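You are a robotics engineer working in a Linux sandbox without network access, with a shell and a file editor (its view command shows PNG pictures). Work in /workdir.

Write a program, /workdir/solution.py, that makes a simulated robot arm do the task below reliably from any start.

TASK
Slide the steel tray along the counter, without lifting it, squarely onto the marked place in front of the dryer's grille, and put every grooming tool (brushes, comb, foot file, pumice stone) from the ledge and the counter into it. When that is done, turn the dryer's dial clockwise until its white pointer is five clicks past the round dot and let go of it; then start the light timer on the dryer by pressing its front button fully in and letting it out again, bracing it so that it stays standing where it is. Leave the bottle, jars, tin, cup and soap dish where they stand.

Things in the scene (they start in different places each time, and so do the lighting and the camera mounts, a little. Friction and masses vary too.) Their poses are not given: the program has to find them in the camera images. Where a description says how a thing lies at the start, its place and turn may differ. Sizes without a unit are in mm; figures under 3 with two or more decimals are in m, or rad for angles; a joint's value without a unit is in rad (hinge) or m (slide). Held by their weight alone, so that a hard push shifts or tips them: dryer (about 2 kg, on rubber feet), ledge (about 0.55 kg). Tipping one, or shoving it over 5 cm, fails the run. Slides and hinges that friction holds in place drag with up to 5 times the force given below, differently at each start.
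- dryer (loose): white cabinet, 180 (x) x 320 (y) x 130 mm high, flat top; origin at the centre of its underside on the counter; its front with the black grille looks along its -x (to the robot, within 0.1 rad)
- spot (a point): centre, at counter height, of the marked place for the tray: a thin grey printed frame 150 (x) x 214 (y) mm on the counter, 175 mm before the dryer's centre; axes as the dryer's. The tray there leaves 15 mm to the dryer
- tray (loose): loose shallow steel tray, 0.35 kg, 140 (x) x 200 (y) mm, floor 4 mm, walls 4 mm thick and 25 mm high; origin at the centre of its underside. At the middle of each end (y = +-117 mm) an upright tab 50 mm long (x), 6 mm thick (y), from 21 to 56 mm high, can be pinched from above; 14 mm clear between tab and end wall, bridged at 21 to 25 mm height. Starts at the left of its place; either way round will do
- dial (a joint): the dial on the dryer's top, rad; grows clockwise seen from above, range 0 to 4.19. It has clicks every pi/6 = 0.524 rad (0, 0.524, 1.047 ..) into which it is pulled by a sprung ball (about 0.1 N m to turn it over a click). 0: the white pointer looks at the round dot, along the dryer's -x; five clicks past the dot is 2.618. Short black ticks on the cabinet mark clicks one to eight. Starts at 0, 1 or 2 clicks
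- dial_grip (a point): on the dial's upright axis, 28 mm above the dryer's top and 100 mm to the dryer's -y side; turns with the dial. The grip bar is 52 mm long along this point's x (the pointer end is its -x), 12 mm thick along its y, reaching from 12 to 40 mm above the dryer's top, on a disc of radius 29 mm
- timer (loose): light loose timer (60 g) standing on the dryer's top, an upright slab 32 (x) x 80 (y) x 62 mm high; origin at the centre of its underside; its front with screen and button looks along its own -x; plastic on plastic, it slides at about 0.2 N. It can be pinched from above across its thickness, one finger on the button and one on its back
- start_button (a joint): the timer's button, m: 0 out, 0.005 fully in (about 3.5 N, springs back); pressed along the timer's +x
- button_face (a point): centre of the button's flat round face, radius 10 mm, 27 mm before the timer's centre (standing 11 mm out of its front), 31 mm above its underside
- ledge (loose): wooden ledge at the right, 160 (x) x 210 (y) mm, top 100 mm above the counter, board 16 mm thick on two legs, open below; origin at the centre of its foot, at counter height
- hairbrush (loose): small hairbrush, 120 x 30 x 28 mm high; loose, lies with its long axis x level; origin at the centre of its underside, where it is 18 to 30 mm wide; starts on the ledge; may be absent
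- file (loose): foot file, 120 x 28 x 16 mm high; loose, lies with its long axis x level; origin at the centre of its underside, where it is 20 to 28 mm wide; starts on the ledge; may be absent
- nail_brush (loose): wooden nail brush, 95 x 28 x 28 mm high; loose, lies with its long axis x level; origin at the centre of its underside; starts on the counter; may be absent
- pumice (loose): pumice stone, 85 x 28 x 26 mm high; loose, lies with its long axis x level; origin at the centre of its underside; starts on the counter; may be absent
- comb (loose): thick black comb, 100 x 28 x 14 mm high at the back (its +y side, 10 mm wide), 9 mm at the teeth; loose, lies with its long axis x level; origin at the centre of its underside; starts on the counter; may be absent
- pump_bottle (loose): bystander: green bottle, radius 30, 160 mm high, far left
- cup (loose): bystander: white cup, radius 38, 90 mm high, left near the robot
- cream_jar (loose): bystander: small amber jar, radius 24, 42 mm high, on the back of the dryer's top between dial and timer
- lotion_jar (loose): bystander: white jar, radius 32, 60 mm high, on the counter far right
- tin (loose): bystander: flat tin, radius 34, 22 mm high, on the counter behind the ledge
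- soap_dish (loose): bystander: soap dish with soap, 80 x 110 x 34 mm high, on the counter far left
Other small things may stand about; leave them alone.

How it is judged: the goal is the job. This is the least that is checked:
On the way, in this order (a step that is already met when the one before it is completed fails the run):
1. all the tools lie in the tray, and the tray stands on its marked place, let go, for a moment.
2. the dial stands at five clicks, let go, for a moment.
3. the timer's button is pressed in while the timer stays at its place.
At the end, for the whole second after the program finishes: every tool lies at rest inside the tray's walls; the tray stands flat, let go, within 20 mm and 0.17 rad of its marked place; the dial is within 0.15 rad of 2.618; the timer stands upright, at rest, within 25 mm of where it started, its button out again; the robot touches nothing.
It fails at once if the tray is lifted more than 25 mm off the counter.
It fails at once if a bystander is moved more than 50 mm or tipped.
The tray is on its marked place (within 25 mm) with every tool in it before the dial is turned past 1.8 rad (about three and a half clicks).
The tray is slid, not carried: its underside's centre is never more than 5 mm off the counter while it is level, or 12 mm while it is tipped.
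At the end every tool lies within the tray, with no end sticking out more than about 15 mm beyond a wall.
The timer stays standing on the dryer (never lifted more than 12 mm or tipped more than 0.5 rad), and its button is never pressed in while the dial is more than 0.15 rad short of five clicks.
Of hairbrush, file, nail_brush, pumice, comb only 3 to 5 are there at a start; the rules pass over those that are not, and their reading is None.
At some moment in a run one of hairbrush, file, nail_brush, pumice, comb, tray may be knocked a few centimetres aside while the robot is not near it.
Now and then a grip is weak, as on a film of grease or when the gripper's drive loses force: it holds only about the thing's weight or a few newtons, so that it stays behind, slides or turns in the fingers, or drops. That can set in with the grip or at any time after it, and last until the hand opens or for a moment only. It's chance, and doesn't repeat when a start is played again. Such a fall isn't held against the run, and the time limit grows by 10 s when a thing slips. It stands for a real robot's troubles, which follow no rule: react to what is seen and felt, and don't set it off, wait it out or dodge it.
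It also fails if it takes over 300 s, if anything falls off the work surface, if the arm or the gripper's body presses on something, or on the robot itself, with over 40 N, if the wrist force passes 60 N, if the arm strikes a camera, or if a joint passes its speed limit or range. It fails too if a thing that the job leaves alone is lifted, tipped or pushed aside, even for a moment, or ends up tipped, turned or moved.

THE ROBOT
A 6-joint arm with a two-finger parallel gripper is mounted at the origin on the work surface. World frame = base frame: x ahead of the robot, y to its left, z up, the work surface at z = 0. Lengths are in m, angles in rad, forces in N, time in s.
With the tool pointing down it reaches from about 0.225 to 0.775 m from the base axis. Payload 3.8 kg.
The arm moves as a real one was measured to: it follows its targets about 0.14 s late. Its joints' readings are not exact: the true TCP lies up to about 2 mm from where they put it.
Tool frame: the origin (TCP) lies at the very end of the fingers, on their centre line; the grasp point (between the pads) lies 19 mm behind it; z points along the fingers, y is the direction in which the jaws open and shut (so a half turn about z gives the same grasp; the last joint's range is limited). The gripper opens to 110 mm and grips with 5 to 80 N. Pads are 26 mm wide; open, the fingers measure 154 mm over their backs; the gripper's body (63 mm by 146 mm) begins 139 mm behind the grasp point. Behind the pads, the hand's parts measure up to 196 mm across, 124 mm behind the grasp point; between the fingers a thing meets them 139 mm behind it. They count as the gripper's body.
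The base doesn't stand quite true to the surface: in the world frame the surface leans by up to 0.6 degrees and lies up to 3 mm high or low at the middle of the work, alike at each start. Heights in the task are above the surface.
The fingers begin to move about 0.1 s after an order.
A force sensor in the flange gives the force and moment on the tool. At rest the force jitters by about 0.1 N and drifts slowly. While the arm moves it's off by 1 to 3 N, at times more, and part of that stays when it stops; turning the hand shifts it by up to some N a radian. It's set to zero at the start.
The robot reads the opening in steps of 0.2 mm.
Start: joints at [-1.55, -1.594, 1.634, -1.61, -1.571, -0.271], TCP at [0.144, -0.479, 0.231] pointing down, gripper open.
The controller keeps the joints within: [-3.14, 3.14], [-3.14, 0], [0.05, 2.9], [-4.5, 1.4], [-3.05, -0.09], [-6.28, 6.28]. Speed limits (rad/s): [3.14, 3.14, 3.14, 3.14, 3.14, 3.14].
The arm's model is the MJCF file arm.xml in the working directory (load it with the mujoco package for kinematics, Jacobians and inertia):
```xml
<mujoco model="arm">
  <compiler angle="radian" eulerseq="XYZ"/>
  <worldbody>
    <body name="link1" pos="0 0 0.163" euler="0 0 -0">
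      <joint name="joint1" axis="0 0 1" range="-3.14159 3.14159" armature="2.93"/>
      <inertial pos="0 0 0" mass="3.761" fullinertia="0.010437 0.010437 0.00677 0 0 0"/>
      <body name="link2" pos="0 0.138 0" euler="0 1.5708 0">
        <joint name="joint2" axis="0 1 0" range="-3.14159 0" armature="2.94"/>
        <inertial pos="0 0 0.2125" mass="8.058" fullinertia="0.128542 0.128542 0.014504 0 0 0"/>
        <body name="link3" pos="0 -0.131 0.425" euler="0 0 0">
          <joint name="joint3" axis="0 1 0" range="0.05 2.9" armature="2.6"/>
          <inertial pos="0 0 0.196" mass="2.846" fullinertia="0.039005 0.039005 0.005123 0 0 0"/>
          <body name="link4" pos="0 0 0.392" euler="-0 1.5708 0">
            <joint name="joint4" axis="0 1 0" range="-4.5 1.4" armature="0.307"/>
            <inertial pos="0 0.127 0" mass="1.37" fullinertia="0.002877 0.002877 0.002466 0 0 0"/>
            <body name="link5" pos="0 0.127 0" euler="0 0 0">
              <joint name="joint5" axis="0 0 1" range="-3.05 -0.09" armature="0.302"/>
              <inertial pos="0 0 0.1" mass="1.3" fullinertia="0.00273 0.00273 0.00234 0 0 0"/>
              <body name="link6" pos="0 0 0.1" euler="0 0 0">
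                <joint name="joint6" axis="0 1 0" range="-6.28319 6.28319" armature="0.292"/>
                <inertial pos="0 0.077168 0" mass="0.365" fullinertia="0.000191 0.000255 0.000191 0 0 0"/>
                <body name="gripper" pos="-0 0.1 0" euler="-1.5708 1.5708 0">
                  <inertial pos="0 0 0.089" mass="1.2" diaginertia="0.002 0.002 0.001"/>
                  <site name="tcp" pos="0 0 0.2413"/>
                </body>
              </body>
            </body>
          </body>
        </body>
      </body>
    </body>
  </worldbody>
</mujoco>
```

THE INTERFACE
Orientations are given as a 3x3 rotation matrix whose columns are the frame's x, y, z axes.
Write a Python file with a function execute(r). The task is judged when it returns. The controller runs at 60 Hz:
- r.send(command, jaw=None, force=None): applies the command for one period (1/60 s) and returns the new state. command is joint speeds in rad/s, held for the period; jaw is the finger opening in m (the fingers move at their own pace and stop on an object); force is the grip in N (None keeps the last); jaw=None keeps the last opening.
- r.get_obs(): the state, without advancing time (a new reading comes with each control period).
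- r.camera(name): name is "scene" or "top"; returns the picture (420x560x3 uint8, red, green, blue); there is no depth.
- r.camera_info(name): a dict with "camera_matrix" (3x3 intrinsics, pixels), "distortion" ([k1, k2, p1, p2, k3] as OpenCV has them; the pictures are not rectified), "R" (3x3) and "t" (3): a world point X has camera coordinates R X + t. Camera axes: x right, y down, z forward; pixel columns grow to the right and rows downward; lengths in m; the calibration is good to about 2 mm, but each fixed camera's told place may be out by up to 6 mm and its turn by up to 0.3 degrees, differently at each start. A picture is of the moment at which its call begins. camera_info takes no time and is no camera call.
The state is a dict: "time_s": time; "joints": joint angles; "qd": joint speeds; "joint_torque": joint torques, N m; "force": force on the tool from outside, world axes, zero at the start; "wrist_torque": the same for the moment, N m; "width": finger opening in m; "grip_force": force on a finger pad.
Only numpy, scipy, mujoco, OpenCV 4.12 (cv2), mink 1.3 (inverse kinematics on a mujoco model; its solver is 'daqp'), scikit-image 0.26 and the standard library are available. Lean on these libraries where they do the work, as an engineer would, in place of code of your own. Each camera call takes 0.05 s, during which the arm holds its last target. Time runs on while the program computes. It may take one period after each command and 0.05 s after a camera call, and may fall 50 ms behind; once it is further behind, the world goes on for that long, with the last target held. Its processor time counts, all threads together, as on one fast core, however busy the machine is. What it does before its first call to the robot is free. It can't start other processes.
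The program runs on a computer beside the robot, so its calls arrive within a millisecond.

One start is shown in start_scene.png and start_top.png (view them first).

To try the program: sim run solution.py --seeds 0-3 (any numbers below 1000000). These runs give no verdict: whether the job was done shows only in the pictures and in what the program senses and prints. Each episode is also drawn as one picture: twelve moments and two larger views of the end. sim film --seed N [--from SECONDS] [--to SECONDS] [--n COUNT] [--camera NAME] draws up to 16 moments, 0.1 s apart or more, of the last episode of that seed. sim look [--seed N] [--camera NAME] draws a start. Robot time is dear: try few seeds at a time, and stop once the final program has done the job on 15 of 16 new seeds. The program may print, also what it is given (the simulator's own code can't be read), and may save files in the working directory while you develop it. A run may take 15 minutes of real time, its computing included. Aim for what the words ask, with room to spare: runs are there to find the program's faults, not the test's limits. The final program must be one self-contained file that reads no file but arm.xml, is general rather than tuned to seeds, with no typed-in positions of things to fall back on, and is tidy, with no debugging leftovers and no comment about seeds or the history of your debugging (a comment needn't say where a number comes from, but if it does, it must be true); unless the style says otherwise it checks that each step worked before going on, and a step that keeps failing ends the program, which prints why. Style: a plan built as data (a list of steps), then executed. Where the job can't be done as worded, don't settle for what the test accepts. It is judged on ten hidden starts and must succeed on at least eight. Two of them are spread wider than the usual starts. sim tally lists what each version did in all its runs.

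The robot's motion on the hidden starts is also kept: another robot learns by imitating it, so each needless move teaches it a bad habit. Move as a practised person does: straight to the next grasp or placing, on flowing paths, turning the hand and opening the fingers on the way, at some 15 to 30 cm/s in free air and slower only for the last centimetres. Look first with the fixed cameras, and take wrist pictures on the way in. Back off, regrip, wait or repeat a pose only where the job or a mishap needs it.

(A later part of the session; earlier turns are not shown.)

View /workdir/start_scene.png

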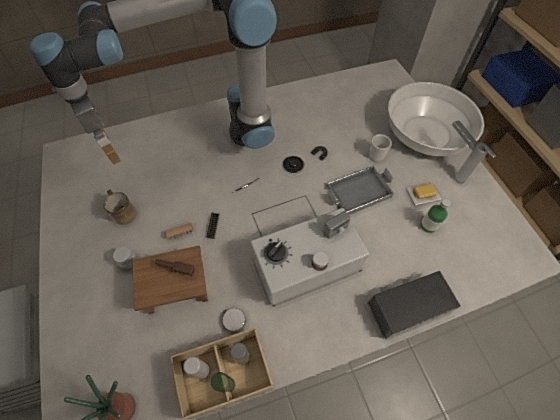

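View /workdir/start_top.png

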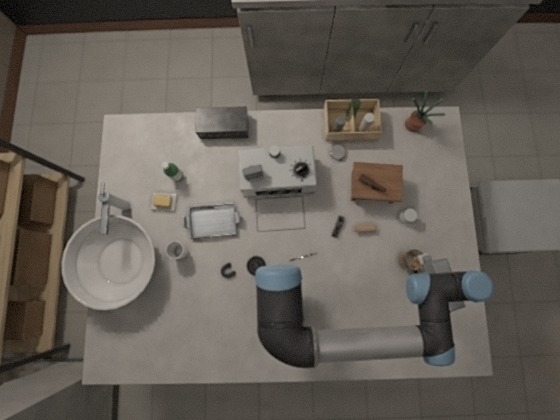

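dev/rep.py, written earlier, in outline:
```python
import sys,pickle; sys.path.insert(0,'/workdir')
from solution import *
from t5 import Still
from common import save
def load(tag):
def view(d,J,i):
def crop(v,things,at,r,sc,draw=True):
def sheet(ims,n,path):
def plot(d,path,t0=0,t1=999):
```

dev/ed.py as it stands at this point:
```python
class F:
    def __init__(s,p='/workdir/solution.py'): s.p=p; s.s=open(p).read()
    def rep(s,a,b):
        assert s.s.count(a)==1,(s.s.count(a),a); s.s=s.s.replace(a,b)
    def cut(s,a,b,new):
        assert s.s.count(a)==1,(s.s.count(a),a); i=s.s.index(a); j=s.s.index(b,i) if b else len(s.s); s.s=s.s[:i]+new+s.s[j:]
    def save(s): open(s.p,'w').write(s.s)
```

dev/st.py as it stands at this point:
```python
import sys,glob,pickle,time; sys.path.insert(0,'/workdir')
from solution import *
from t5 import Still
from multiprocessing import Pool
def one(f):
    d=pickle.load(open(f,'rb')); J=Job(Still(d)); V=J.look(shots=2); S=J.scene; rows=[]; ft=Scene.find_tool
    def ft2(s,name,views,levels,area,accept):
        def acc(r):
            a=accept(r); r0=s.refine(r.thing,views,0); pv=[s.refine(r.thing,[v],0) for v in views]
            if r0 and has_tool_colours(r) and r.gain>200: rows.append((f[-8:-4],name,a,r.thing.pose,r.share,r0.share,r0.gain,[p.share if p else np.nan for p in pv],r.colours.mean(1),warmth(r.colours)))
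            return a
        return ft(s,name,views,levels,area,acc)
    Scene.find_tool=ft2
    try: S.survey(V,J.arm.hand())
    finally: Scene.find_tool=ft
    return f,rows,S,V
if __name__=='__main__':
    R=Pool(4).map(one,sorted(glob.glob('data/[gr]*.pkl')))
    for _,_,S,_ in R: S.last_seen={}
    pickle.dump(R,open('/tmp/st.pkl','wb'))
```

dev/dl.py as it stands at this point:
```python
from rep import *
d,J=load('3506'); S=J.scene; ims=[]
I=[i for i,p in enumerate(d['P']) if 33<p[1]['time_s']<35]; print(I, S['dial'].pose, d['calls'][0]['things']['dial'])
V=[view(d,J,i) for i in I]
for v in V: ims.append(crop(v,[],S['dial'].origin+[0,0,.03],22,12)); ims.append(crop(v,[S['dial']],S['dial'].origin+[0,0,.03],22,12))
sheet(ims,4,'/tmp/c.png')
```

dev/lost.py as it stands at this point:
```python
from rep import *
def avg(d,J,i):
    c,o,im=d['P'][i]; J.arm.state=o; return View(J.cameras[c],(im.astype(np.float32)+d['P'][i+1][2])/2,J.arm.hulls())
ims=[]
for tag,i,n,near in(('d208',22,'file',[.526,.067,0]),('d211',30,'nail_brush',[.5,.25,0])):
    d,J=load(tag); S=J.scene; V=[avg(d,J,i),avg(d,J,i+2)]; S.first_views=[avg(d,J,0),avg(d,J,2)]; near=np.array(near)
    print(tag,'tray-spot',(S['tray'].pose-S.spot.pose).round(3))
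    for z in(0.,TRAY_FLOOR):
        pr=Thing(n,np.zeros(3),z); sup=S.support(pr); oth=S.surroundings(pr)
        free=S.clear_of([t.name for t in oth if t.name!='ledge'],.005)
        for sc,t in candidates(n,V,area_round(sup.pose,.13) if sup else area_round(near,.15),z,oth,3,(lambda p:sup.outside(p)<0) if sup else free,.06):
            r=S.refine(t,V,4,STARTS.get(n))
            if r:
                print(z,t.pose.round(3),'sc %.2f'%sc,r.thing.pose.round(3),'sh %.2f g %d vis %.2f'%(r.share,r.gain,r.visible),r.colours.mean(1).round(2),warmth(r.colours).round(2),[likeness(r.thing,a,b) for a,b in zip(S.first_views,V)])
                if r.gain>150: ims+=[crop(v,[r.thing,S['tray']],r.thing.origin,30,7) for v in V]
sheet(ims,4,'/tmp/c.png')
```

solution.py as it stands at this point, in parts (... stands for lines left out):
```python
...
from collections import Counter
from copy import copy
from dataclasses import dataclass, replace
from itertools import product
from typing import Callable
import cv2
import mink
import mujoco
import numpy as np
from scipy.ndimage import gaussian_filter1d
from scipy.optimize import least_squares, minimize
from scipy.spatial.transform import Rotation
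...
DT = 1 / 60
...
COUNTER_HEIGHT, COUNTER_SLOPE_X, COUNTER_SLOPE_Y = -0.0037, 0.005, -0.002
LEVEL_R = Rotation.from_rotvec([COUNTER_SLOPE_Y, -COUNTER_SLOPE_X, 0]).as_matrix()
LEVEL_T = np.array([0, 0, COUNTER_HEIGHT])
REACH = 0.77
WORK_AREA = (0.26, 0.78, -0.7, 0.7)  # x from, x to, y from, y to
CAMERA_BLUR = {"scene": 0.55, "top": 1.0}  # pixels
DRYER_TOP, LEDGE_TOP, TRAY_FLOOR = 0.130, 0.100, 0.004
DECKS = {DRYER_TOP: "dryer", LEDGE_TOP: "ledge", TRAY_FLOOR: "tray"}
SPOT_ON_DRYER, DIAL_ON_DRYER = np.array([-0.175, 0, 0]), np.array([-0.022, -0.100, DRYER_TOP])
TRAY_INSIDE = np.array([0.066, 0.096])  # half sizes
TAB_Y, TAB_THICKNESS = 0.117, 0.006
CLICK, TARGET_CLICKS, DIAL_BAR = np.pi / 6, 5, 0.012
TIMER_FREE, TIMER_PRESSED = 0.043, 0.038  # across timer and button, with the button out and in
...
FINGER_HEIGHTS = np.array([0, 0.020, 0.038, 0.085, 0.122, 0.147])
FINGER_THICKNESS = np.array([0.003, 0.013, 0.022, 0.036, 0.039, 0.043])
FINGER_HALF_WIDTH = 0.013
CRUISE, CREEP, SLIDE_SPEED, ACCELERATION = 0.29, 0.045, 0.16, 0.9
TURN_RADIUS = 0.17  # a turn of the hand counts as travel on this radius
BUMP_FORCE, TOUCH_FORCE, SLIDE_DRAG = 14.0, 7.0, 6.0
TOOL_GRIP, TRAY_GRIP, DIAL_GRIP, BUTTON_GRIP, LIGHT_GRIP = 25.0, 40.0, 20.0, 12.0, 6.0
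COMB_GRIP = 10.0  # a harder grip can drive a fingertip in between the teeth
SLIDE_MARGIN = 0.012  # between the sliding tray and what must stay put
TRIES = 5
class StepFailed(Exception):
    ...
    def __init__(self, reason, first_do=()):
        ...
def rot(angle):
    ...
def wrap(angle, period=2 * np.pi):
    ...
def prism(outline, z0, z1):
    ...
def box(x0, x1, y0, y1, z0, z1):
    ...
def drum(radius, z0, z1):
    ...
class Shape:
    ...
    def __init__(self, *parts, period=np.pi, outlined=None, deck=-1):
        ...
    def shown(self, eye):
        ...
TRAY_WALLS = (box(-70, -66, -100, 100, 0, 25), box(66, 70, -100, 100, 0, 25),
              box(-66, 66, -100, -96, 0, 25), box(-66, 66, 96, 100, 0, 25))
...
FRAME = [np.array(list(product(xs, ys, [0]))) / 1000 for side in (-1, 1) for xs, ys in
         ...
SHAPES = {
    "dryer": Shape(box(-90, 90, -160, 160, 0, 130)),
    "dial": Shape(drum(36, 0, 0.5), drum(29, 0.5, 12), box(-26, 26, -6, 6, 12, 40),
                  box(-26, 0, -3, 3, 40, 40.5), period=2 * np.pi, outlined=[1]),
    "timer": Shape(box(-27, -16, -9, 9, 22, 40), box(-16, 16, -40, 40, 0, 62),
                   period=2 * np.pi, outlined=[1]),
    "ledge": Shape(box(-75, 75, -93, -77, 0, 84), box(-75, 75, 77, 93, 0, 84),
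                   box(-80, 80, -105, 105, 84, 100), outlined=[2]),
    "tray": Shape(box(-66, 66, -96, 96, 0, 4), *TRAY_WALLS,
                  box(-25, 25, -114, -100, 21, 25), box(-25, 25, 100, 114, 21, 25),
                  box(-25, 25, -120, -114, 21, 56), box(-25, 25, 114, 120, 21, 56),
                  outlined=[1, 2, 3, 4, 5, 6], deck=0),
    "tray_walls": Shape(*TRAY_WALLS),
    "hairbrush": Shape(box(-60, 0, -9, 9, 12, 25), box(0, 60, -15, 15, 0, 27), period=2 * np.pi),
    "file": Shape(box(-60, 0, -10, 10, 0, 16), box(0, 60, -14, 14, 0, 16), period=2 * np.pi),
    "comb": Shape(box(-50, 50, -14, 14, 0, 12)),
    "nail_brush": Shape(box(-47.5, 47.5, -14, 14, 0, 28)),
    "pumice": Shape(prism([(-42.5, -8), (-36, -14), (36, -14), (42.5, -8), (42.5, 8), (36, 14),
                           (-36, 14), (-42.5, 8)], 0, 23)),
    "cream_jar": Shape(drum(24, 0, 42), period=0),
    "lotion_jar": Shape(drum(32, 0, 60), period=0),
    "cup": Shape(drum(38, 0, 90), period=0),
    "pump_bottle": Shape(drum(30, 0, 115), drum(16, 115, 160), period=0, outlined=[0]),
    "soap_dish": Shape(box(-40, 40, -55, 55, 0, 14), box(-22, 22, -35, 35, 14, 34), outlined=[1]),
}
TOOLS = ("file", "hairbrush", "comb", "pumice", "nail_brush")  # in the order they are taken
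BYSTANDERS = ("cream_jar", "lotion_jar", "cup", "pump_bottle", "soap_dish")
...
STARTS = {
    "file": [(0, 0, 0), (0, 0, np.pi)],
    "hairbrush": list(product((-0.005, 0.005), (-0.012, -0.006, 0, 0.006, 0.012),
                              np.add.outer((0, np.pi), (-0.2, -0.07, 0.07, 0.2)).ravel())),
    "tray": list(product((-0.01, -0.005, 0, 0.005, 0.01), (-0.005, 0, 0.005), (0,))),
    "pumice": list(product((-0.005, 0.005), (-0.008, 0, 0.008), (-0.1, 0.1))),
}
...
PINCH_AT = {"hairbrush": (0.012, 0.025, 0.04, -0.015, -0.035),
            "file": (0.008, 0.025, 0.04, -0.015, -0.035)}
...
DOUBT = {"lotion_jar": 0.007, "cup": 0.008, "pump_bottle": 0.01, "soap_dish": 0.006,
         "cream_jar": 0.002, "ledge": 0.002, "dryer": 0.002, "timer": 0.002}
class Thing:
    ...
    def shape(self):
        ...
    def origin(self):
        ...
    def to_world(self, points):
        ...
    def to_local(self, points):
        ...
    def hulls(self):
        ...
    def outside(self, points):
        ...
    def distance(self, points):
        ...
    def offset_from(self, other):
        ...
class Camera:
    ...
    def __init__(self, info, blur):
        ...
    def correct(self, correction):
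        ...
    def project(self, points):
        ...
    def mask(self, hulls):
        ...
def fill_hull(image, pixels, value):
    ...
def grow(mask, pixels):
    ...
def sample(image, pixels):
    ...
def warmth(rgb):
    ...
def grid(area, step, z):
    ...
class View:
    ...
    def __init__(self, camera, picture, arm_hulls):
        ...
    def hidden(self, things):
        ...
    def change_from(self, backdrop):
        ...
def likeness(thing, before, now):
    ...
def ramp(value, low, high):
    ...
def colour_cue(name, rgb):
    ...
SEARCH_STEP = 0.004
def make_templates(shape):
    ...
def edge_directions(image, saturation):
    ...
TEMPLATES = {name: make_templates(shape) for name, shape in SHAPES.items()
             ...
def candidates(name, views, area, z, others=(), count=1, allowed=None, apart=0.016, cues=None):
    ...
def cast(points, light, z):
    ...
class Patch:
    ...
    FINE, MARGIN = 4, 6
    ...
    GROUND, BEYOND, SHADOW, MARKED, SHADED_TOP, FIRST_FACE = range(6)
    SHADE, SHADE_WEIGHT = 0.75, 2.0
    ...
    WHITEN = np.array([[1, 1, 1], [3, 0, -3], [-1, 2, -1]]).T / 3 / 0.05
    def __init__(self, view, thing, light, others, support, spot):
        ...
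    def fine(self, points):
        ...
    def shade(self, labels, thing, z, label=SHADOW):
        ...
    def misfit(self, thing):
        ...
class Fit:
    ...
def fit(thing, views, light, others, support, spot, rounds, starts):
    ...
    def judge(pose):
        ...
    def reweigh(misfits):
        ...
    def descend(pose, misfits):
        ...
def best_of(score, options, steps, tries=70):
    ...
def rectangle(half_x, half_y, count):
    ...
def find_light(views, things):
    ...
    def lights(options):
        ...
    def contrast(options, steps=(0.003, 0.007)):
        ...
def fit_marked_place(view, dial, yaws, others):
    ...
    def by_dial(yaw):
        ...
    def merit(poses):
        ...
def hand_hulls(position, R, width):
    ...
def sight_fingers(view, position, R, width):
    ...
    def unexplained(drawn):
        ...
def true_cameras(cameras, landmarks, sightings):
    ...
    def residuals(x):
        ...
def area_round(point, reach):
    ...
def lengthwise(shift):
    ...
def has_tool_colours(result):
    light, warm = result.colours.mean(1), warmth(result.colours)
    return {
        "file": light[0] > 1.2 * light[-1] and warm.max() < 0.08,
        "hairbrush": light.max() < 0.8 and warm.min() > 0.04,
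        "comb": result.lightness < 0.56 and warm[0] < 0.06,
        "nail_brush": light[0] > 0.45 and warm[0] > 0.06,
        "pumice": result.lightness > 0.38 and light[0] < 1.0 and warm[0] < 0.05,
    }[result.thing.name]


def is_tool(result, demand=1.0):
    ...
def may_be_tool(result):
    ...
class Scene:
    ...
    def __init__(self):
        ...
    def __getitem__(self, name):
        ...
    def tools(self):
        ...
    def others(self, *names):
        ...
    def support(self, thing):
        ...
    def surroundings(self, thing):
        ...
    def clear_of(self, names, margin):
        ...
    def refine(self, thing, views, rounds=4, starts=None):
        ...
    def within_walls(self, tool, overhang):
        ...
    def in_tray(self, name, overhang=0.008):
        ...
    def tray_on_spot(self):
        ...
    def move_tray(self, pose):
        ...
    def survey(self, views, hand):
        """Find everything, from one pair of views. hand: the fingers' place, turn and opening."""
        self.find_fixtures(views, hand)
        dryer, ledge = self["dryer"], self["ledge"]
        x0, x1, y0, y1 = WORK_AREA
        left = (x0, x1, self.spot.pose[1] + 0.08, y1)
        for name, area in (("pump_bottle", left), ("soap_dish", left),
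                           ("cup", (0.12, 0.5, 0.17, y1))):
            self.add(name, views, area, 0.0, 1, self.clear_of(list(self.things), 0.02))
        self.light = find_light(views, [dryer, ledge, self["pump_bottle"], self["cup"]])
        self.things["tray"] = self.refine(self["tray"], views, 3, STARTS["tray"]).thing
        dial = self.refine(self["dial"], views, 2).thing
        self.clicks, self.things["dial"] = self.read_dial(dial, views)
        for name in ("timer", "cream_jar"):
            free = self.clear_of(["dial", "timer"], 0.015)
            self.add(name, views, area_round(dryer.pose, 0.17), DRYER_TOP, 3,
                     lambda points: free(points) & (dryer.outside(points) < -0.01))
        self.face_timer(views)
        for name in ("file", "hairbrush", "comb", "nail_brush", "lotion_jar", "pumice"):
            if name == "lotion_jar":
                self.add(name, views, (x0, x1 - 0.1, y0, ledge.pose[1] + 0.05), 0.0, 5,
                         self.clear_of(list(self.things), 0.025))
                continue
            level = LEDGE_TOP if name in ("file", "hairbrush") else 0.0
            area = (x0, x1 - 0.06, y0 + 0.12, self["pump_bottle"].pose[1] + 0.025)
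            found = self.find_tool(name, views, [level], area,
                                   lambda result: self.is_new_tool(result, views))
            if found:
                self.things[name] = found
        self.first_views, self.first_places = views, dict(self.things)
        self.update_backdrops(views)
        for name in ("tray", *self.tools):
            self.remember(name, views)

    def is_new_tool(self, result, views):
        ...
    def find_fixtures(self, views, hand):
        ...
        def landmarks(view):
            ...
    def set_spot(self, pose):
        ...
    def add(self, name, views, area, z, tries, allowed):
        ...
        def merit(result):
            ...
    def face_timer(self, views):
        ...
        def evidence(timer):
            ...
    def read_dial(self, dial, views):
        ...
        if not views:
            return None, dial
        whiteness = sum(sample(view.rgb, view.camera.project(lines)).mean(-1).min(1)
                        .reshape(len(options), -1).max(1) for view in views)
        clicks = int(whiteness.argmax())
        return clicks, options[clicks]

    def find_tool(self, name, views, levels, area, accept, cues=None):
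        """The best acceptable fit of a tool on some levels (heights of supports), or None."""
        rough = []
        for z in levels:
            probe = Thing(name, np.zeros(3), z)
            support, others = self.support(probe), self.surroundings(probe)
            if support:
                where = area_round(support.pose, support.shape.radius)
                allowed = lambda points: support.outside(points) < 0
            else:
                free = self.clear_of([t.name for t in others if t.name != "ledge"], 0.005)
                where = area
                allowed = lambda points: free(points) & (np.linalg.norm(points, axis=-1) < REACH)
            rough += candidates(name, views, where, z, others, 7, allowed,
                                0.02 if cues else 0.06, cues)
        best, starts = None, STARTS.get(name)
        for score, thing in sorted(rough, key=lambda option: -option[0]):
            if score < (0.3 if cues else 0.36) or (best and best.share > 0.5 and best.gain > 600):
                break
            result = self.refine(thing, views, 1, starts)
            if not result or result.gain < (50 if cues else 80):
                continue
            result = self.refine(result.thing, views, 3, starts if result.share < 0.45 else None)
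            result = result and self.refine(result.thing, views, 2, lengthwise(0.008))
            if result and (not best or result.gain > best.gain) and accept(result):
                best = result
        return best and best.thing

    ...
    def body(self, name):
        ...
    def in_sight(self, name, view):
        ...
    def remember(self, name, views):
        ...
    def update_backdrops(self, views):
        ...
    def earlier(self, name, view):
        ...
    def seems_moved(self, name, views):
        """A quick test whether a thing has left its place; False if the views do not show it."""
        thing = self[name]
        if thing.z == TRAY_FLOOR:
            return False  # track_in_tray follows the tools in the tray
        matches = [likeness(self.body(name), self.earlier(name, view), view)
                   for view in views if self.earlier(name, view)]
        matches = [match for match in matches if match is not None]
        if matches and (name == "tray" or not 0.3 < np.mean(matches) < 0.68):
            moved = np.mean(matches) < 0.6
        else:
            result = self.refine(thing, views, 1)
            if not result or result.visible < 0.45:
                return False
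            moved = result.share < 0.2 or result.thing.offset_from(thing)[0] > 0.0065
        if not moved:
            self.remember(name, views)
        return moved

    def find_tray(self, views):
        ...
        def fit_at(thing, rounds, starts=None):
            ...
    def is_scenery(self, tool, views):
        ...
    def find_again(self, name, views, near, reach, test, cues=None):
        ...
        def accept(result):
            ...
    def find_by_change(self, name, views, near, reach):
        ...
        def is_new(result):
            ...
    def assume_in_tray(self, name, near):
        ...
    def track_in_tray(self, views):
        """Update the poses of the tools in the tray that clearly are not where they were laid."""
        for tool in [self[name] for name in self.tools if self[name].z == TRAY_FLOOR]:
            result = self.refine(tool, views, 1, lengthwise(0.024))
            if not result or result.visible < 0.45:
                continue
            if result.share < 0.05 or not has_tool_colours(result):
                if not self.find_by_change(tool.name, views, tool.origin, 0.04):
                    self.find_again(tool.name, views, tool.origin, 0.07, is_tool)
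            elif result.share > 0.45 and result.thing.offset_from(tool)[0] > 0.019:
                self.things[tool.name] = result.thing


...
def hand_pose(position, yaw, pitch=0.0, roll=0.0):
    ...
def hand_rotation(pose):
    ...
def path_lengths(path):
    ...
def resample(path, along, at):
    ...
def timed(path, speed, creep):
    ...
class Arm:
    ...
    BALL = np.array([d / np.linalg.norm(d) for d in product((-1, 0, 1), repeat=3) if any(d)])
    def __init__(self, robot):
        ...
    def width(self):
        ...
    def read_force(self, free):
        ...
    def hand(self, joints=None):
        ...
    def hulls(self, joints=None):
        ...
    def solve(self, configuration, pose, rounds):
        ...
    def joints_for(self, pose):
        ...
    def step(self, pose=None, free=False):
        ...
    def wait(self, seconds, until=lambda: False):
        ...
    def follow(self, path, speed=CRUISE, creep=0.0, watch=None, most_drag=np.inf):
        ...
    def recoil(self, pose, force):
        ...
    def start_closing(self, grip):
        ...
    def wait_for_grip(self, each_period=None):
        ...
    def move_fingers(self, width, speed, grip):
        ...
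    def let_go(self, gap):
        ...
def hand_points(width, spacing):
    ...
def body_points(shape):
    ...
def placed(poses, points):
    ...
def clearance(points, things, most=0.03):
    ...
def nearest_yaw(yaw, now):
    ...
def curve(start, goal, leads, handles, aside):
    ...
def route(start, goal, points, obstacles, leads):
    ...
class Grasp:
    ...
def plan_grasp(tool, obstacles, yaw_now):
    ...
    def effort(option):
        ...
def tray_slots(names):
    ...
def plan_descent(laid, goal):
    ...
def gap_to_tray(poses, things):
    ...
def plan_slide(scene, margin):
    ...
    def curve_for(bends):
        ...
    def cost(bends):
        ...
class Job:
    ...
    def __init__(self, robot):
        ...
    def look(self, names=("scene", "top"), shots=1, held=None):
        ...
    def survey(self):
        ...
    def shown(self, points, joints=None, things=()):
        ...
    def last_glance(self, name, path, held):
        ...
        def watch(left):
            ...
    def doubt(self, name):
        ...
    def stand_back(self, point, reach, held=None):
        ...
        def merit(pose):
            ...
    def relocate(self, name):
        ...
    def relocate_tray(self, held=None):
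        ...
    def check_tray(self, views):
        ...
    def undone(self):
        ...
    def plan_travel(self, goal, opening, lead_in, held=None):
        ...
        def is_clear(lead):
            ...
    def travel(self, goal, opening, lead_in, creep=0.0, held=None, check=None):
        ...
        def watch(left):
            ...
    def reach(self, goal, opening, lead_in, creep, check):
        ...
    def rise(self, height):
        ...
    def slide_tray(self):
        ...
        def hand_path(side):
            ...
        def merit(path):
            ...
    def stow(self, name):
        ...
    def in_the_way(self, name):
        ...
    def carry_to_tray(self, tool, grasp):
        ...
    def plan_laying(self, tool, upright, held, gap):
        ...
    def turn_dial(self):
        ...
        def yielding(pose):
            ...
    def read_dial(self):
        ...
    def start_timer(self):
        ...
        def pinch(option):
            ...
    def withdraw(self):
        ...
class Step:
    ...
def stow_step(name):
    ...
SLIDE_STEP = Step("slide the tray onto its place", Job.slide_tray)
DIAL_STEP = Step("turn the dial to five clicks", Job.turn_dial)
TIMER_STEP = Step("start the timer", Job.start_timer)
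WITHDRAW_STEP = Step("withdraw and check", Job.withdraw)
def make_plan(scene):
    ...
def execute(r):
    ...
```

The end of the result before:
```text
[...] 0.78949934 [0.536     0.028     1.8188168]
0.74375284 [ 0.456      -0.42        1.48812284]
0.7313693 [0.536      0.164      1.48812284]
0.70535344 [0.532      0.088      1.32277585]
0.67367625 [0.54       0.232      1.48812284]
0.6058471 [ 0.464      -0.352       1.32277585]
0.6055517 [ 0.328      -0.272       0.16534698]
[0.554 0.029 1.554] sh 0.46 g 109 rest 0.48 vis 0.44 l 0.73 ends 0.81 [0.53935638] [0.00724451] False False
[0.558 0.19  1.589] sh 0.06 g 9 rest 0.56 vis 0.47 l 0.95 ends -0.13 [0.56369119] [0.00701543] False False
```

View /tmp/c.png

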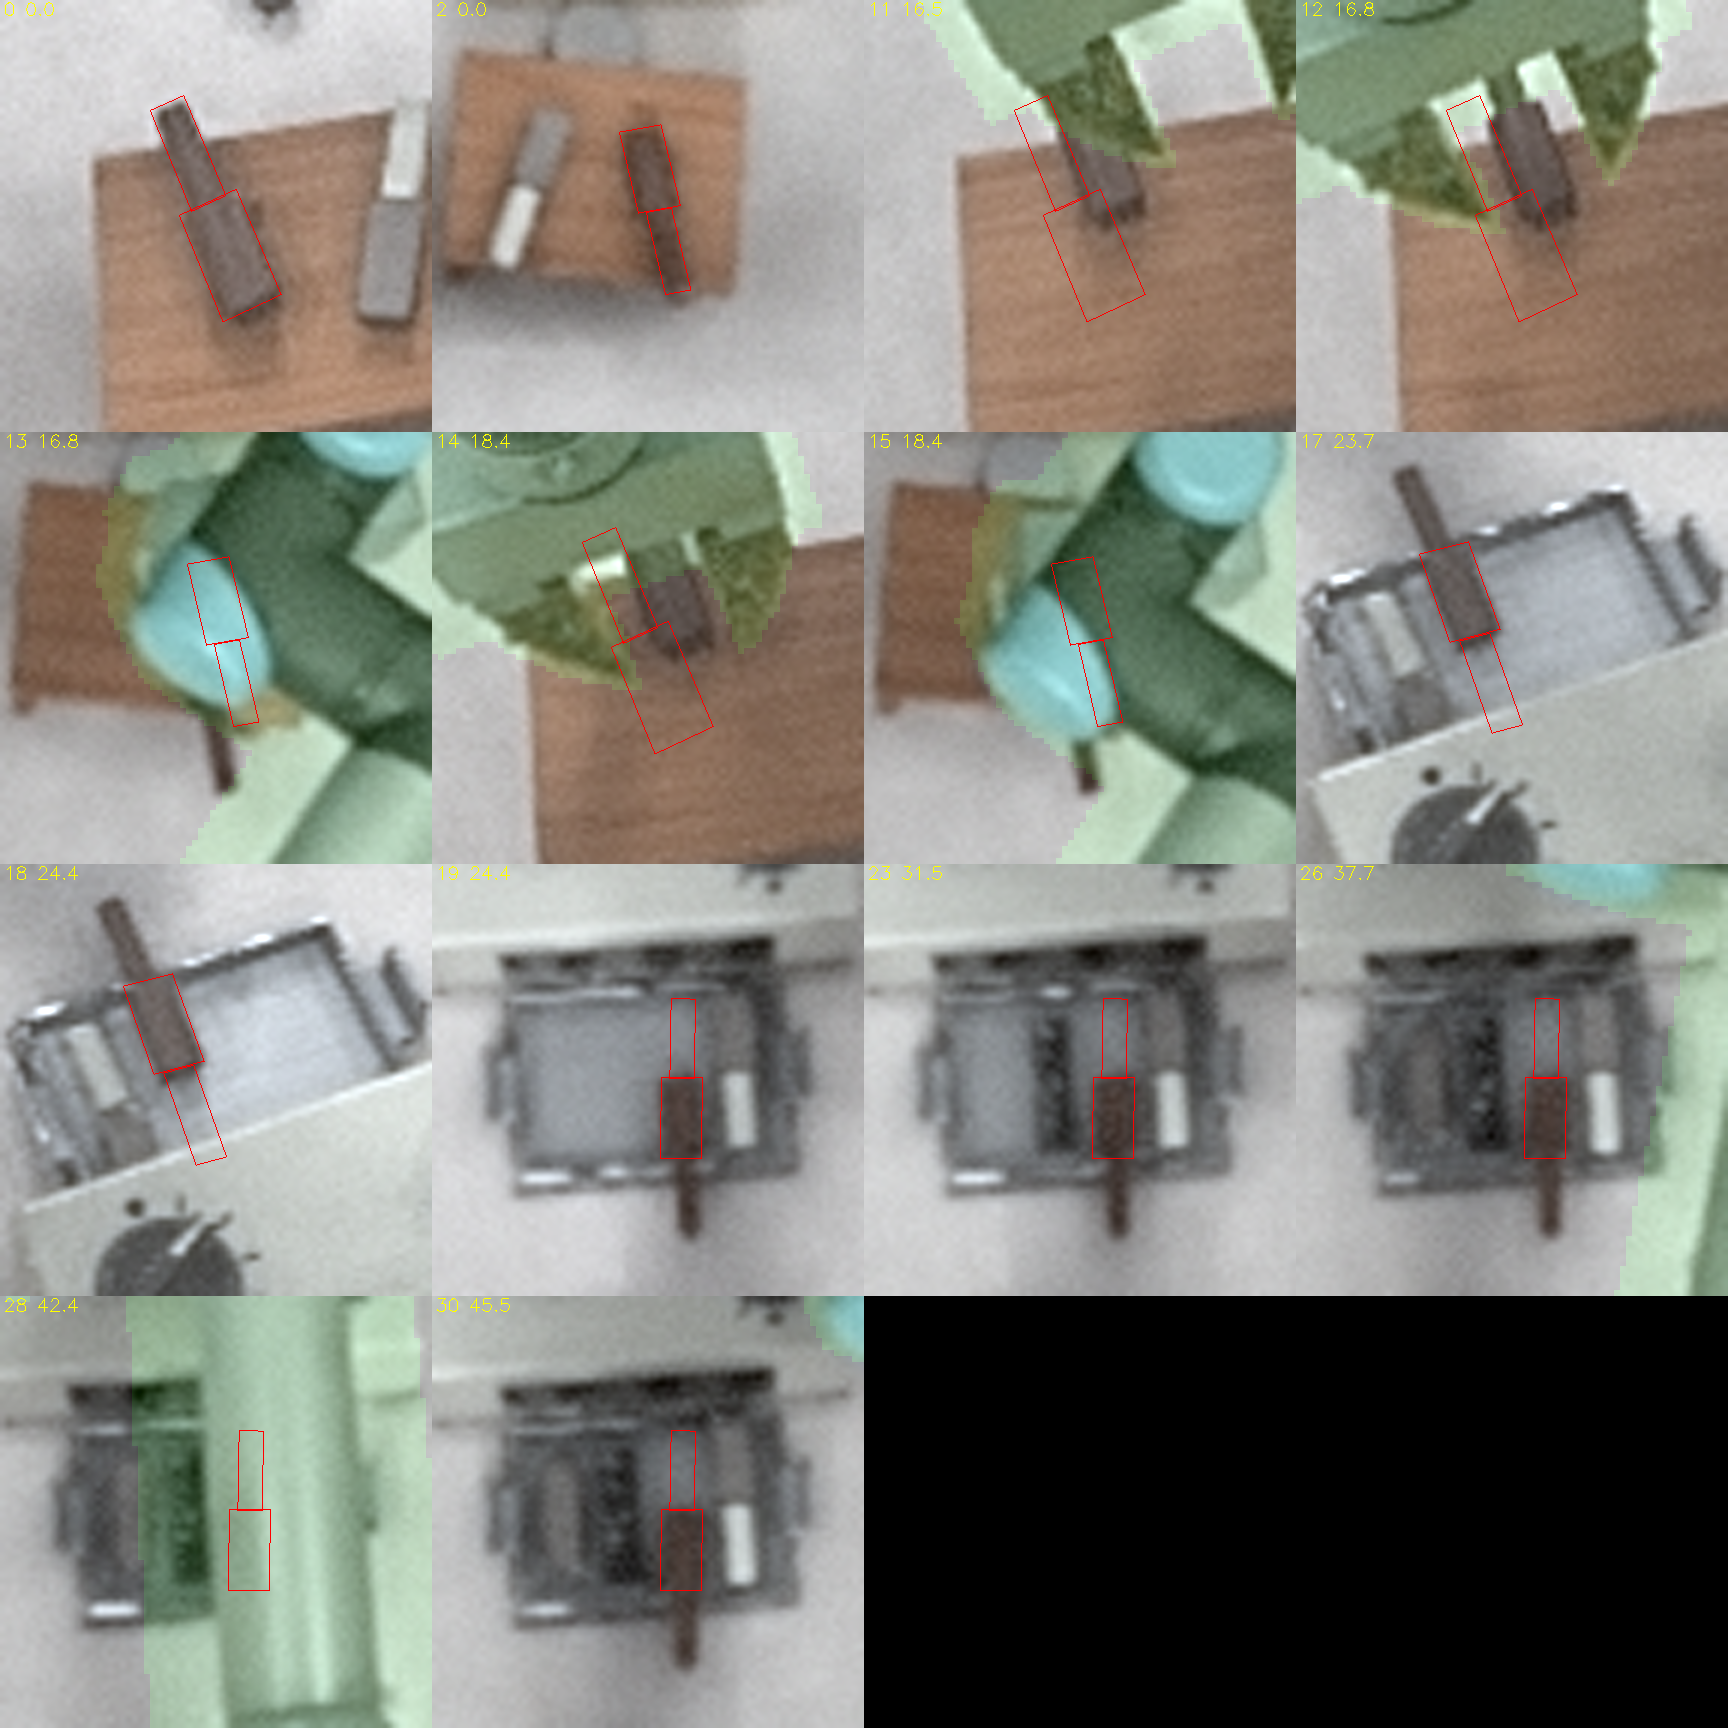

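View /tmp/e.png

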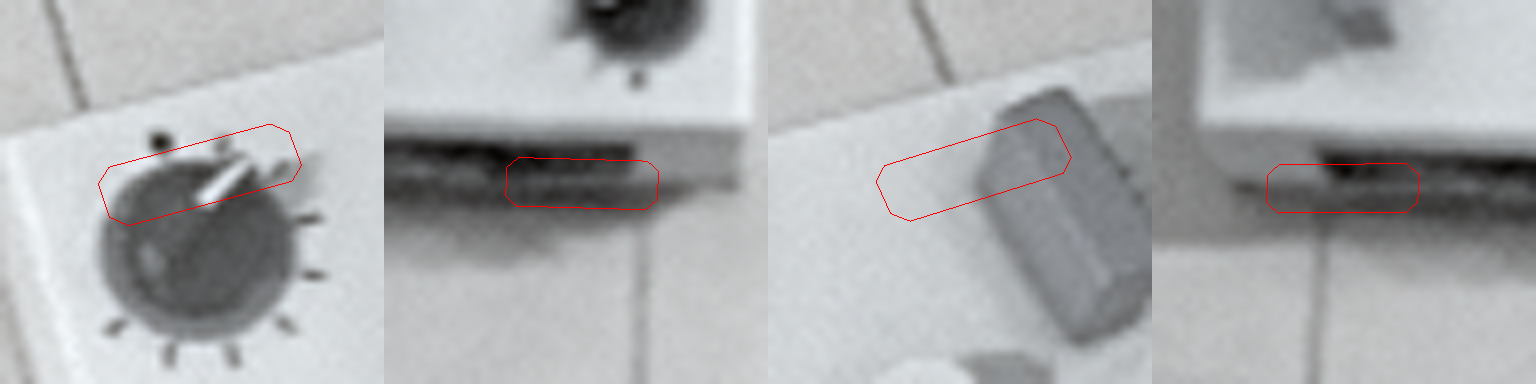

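```bash
cd /workdir; export OPENBLAS_NUM_THREADS=1 OMP_NUM_THREADS=1 PYTHONUNBUFFERED=1; cat > dev/q2.py <<'E'
import sys,pickle,glob; sys.path.insert(0,'/workdir')
from rep import *
from multiprocessing import Pool
def one(f):
    d=pickle.load(open(f,'rb')); J=Job(Still(d)); V=J.look(shots=2); S=J.scene; S.survey(V,J.arm.hand()); tag=f[-8:-4]; out=[]; full=dict(S.things); col={}
    for n in('hairbrush','file'):
        if n in full: col[n]=S.refine(S[n],V,1).colours
    for n in('comb','nail_brush','pumice'):
        S.things={k:t for k,t in full.items() if k!=n}
        ok=lambda p:S.clear_of(['dryer',*BYSTANDERS],.025)(p)&S.clear_of(list(S.things),.005)(p)&(np.linalg.norm(p,axis=-1)<REACH)
        C=candidates(n,V,(.26,.74,-.58,S['pump_bottle'].pose[1]+.025),0.,S.others(),16,ok,.05)
        if n in full:
            k=[i for i,(s,t) in enumerate(C) if t.offset_from(full[n])[0]<.03]
            out.append((tag,n,'have',k[0] if k else 99,C[k[0]][0] if k else 0,full[n].pose)); continue
        for i,(s,t) in enumerate(C):
            if s<.2: break
            r=S.refine(t,V,1,STARTS.get(n))
            if not r or r.gain<50: continue
            r=S.refine(r.thing,V,3,STARTS.get(n)); r=r and S.refine(r.thing,V,2,lengthwise(.008))
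            if r and has_tool_colours(r) and r.share>.2 and ok(r.thing.origin):
                e=S.refine(r.thing,V,0,lengthwise(.015)[1:])
                out.append((tag,n,'new',i,s,r.thing.pose,S.is_new_tool(r,V),r.share,r.gain,r.rest,r.lightness,1-e.gain/r.gain,[crop(v,[r.thing],r.thing.origin,20,5).astype(np.float16) for v in V]))
    return out,col
if __name__=='__main__':
    R=Pool(4,maxtasksperchild=10).map(one,sorted(glob.glob('data/[gr]*.pkl')),1); pickle.dump(R,open('/tmp/q2.pkl','wb'))
E
time python dev/q2.py
cat > dev/q3.py <<'E'
from rep import *
np.set_printoptions(precision=2,suppress=True,linewidth=200)
R=pickle.load(open('/tmp/q2.pkl','rb')); O=sum([r[0] for r in R],[])
for n in('hairbrush','file'):
    C=np.array([r[1][n] for r in R if n in r[1]]); L=C.mean(-1); W=warmth(C); P=[0,2,50,98,100]
    print(n,len(C),'ratio',np.percentile(L[:,0]/L[:,1],P),'dwarm',np.percentile(W[:,0]-W[:,1],P),'l0',np.percentile(L[:,0],P),'w0',np.percentile(W[:,0],P))
for n in('comb','nail_brush','pumice'):
    H=[o for o in O if o[1]==n and o[2]=='have']; print(n,len(H),'ranks',np.bincount([o[3] for o in H])[:16],'low',np.sort([o[4] for o in H])[:8])
    P=np.array([o[5] for o in H]); print(' x',np.sort(P[:,0])[[0,1,2,-3,-2,-1]],' y',np.sort(P[:,1])[[0,1,2,-3,-2,-1]])
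N=sorted([o for o in O if o[2]=='new'],key=lambda o:-o[7]-o[11]); ims=[]
for o in N[:24]:
    print(*o[:4],'%.2f'%o[4],o[5],o[6],np.array(o[7:12]))
    a=np.hstack(o[12]).astype(np.float32); cv2.putText(a,o[0]+o[1],(3,15),0,.5,(255,0,0)); ims.append(a)
sheet(ims,4,'/tmp/c.png')
E
python dev/q3.py
```

View /tmp/c.png

```text
hairbrush 148 ratio [0.73 0.77 0.93 1.02 1.22] dwarm [-0.04 -0.02  0.01  0.05  0.06] l0 [0.29 0.32 0.43 0.56 0.63] w0 [0.08 0.11 0.16 0.24 0.27]
file 142 ratio [1.26 1.32 1.53 1.74 1.83] dwarm [-0.04 -0.04 -0.03 -0.01 -0.01] l0 [0.84 0.9  1.13 1.32 1.4 ] w0 [-0.02 -0.01  0.    0.02  0.03]
comb 144 ranks [144] low [0.91 0.94 0.98 0.99 1.06 1.07 1.07 1.07]
 x [0.3  0.3  0.3  0.65 0.65 0.67]  y [-0.49 -0.47 -0.46  0.42  0.43  0.44]
nail_brush 143 ranks [143] low [0.55 0.59 0.6  0.62 0.63 0.64 0.64 0.64]
 x [0.29 0.29 0.31 0.64 0.64 0.67]  y [-0.46 -0.46 -0.46  0.42  0.42  0.44]
pumice 148 ranks [122  15   7   3   1] low [0.52 0.52 0.56 0.57 0.57 0.57 0.59 0.6 ]
 x [0.29 0.3  0.3  0.65 0.66 0.66]  y [-0.48 -0.47 -0.46  0.41  0.43  0.44]
g012 pumice new 0 0.74 [ 0.63 -0.27 -0.06] False [  0.39 185.14   0.52   0.63   0.63]
n153 pumice new 10 0.57 [0.6  0.38 2.36] True [  0.55 826.48   0.5    0.75   0.32]
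g042 comb new 0 0.34 [0.23 0.1  1.1 ] False [  0.25 811.76   1.93   0.24   0.63]
g041 comb new 1 0.30 [0.23 0.11 1.08] False [   0.38 1211.65    1.59    0.31    0.48]
g087 comb new 0 0.33 [0.23 0.11 1.21] False [   0.39 1415.28    1.66    0.21    0.45]
g053 pumice new 6 0.40 [0.24 0.13 2.03] False [   0.47 1525.07    1.4     0.39    0.36]
g085 comb new 1 0.31 [0.23 0.11 1.05] False [   0.35 1167.4     1.83    0.29    0.46]
g056 comb new 1 0.38 [0.22 0.11 0.49] False [   0.34 1330.71    2.02    0.27    0.46]
g044 comb new 0 0.34 [0.22 0.11 0.56] False [   0.33 1270.08    2.04    0.23    0.47]
g061 comb new 0 0.42 [0.24 0.12 1.28] False [   0.37 1511.74    1.92    0.23    0.41]
g082 comb new 0 0.34 [0.23 0.11 1.08] False [   0.31 1040.7     1.68    0.42    0.42]
g076 comb new 1 0.30 [0.23 0.11 0.84] False [   0.34 1223.71    1.79    0.3     0.39]
n125 nail_brush new 0 0.36 [ 0.24 -0.54  1.23] False [  0.3  735.7    1.32   0.64   0.43]
8228 pumice new 9 0.33 [ 0.31 -0.32  0.14] False [  0.44 253.12   0.33   0.9    0.27]
n982 nail_brush new 0 0.29 [ 0.23 -0.51  3.  ] False [  0.37 883.03   1.     0.64   0.34]
2993 comb new 0 0.40 [0.24 0.12 1.26] False [   0.34 1258.74    1.83    0.25    0.36]
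g100 comb new 1 0.32 [0.23 0.12 0.84] False [   0.34 1370.01    2.03    0.25    0.36]
g047 nail_brush new 3 0.26 [ 0.25 -0.54  1.58] False [  0.22 542.51   1.43   0.64   0.48]
n489 pumice new 8 0.35 [ 0.36 -0.33  1.28] False [ 0.21 85.16  0.44  0.83  0.49]
g105 comb new 0 0.35 [0.23 0.11 0.87] False [   0.33 1152.44    1.88    0.24    0.36]
n384 pumice new 1 0.54 [ 0.48 -0.23  0.73] False [ 0.23 78.38  0.54  0.89  0.44]
g059 nail_brush new 0 0.31 [ 0.25 -0.52  2.46] False [  0.31 771.32   1.05   0.68   0.35]
n659 comb new 3 0.30 [0.23 0.11 1.02] False [  0.3  983.91   1.77   0.4    0.35]
n730 comb new 15 0.20 [0.24 0.12 1.26] False [   0.28 1085.37    2.03    0.41    0.34]

real	4m53.362s
user	19m7.502s
sys	0m2.258s
```

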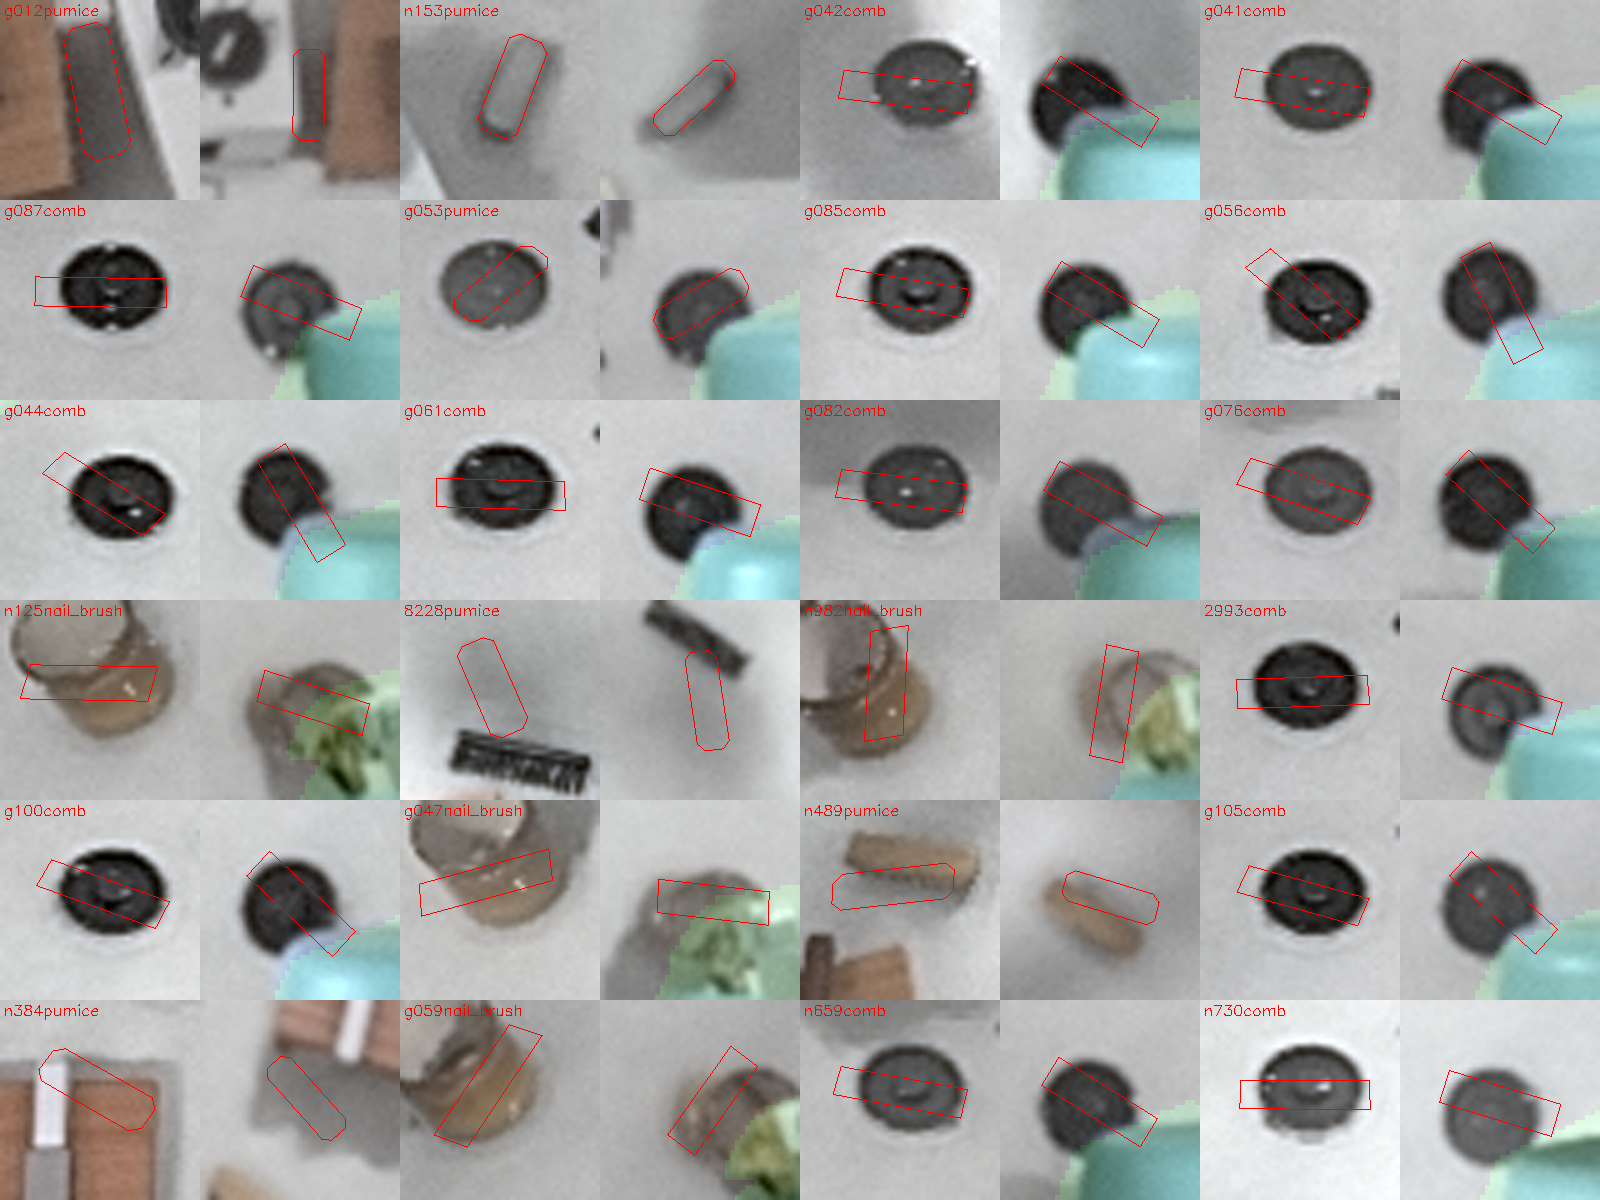

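```bash
cd /workdir; export OPENBLAS_NUM_THREADS=1 OMP_NUM_THREADS=1 PYTHONUNBUFFERED=1; cat dev/trk.py; ls data | grep -v '^g'
cd dev; cat > e33.py <<'E'
from ed import F
f=F()
f.rep('''        "hairbrush": light.max() < 0.8 and warm.min() > 0.04,
''','''        "hairbrush": light.max() < 0.8 and warm.min() > 0.04 and np.ptp(warm) < 0.09,
''')
f.rep('''                                   lambda result: self.is_new_tool(result, views))''',
'''                                   lambda result: self.is_new_tool(result, views), tries=24)''')
f.rep('def find_tool(self, name, views, levels, area, accept, cues=None):','def find_tool(self, name, views, levels, area, accept, cues=None, tries=7):')
f.rep('allowed = lambda points: support.outside(points) < 0\n','allowed = lambda points: support.outside(points) < 0.012\n')
f.rep('others, 7, allowed,','others, tries, allowed,')
f.rep('''            if result and (not best or result.gain > best.gain) and accept(result):
                best = result
        return best and best.thing
''','''            result = result and self.right_way_round(result, views)
            if result and (not best or result.gain > best.gain) and accept(result):
                best = result
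        return best and best.thing

    def right_way_round(self, result, views):
        """A fit may have caught only the head or the handle: try the tool turned about either."""
        tool, best = result.thing, result
        for side in (-1, 1) if tool.name in PINCH_AT else ():
            centre = tool.to_world([side * tool.shape.half[0], 0, 0])
            turned = replace(tool, pose=np.r_[centre[:2], tool.pose[2] + np.pi])
            rival = self.refine(turned, views, 1, lengthwise(0.008))
            if rival and rival.gain > 1.15 * best.gain and has_tool_colours(rival):
                best = self.refine(rival.thing, views, 2) or rival
        return best
''')
f.rep('''            if not result or result.visible < 0.45:
                continue
            if result.share < 0.05''','''            if not result or result.visible < 0.45:
                continue
            result = self.right_way_round(result, views)
            if result.share < 0.05''')
f.save()
E
python e33.py; cd ..
cat > dev/q4.py <<'E'
from rep import *
import glob,time
np.set_printoptions(precision=3,suppress=True,linewidth=200)
d,J=load('6773'); S=J.scene
def setup(c):
    S.things={k:Thing(k,p.copy(),z) for k,(p,z) in c['things'].items()}
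setup(d['calls'][0]); V0=[view(d,J,0),view(d,J,2)]; S.first_views=V0; S.first_places=dict(S.things); S.update_backdrops(V0)
setup(d['calls'][4]); near=S.things.pop('hairbrush').origin
rw=Scene.right_way_round
def rw2(s,r,v):
    b=rw(s,r,v)
    for x in {id(r):r,id(b):b}.values(): print('   ',x.thing.name,x.thing.pose,x.thing.z,'sh %.2f g %d vis %.2f'%(x.share,x.gain,x.visible),x.colours.mean(1),warmth(x.colours),has_tool_colours(x))
    return b
Scene.right_way_round=rw2
t=time.process_time(); print(S.find_again('hairbrush',[view(d,J,12),view(d,J,13)],near,.1,is_tool),S.things.get('hairbrush'),time.process_time()-t)
S.update_backdrops([view(d,J,14),view(d,J,15)])
setup(d['calls'][8]); t=time.process_time(); S.track_in_tray([view(d,J,18),view(d,J,19)]); print(S['hairbrush'],S.in_tray('hairbrush'),time.process_time()-t)
E
python dev/q4.py
```

```text
from lost2 import *
def one(tag):
    d,J=load(tag); S=J.scene; S.first_views=[avg(d,J,0),avg(d,J,2)]; S.first_places={k:Thing(k,p,z) for k,(p,z) in d['calls'][0]['things'].items()}
    S.update_backdrops(S.first_views); o=tag; T=[]
    for c in d['calls']:
        if c['name']!='tray' or c['nv']<2 or c['moved'] or d['P'][c['pic']-2][0]!='scene': continue
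        V=[view(d,J,i) for i in range(c['pic']-2,c['pic'])]
        S.things={k:Thing(k,p,z) for k,(p,z) in c['things'].items()}; B=dict(S.things); t=time.process_time(); S.track_in_tray(V); T.append(round(time.process_time()-t,2))
        for n in S.tools:
            if S[n] is not B[n]: o+=' [%.1f %s %s z%.3f %s]'%(c['t'],n,(B[n].to_local(S[n].origin)[:2]*1000).round(),S[n].z,'in' if S.in_tray(n) else 'OUT')
        S.update_backdrops(V)
    return o+' '+str(T)
if __name__=='__main__': print('\n'.join(Pool(4).map(one,'d212 d208b d211c 2993 9470 4623 3473 5460 6010 4347 9569 5907 2541 8228 3229 6659'.split())))
r2317.pkl
r2541.pkl
r2993.pkl
r3229.pkl
r3473.pkl
r3506.pkl
r4347.pkl
r4623.pkl
r4818.pkl
r5460.pkl
r5740.pkl
r5907.pkl
r6010.pkl
r6659.pkl
r6773.pkl
r8228.pkl
r9017.pkl
r9028.pkl
r9047.pkl
r9470.pkl
r9569.pkl
rd208.bak
rd208b.bak
rd211.bak
rd211b.bak
rd211c.bak
rd212.bak
    hairbrush [ 0.524 -0.288  0.15 ] 0.1 sh 0.58 g 642 vis 0.64 [0.072 0.517] [-0.05   0.087] False
    hairbrush [ 0.587 -0.283  3.194] 0.1 sh 0.44 g 452 vis 0.99 [0.591 0.453] [0.201 0.102] False
    hairbrush [ 0.687 -0.284  1.5  ] 0.1 sh 0.14 g 141 vis 1.00 [0.605 0.581] [0.192 0.193] True
    hairbrush [ 0.631 -0.175  6.042] 0.1 sh 0.08 g 79 vis 1.00 [0.557 0.542] [0.189 0.217] True
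False None 1.6694627199999998
    file [0.5   0.012 6.349] 0.004 sh 0.49 g 451 vis 0.90 [0.977 0.588] [-0.015  0.004] True
    hairbrush [0.497 0.056 3.216] 0.004 sh 0.44 g 535 vis 0.87 [0.803 0.42 ] [-0.031  0.078] False
    hairbrush [0.433 0.052 6.311] 0.004 sh 0.62 g 1217 vis 0.84 [0.398 0.428] [0.075 0.076] True
Thing(name='hairbrush', pose=array([0.433, 0.052, 6.311]), z=0.004) False 0.28180489600000014
```

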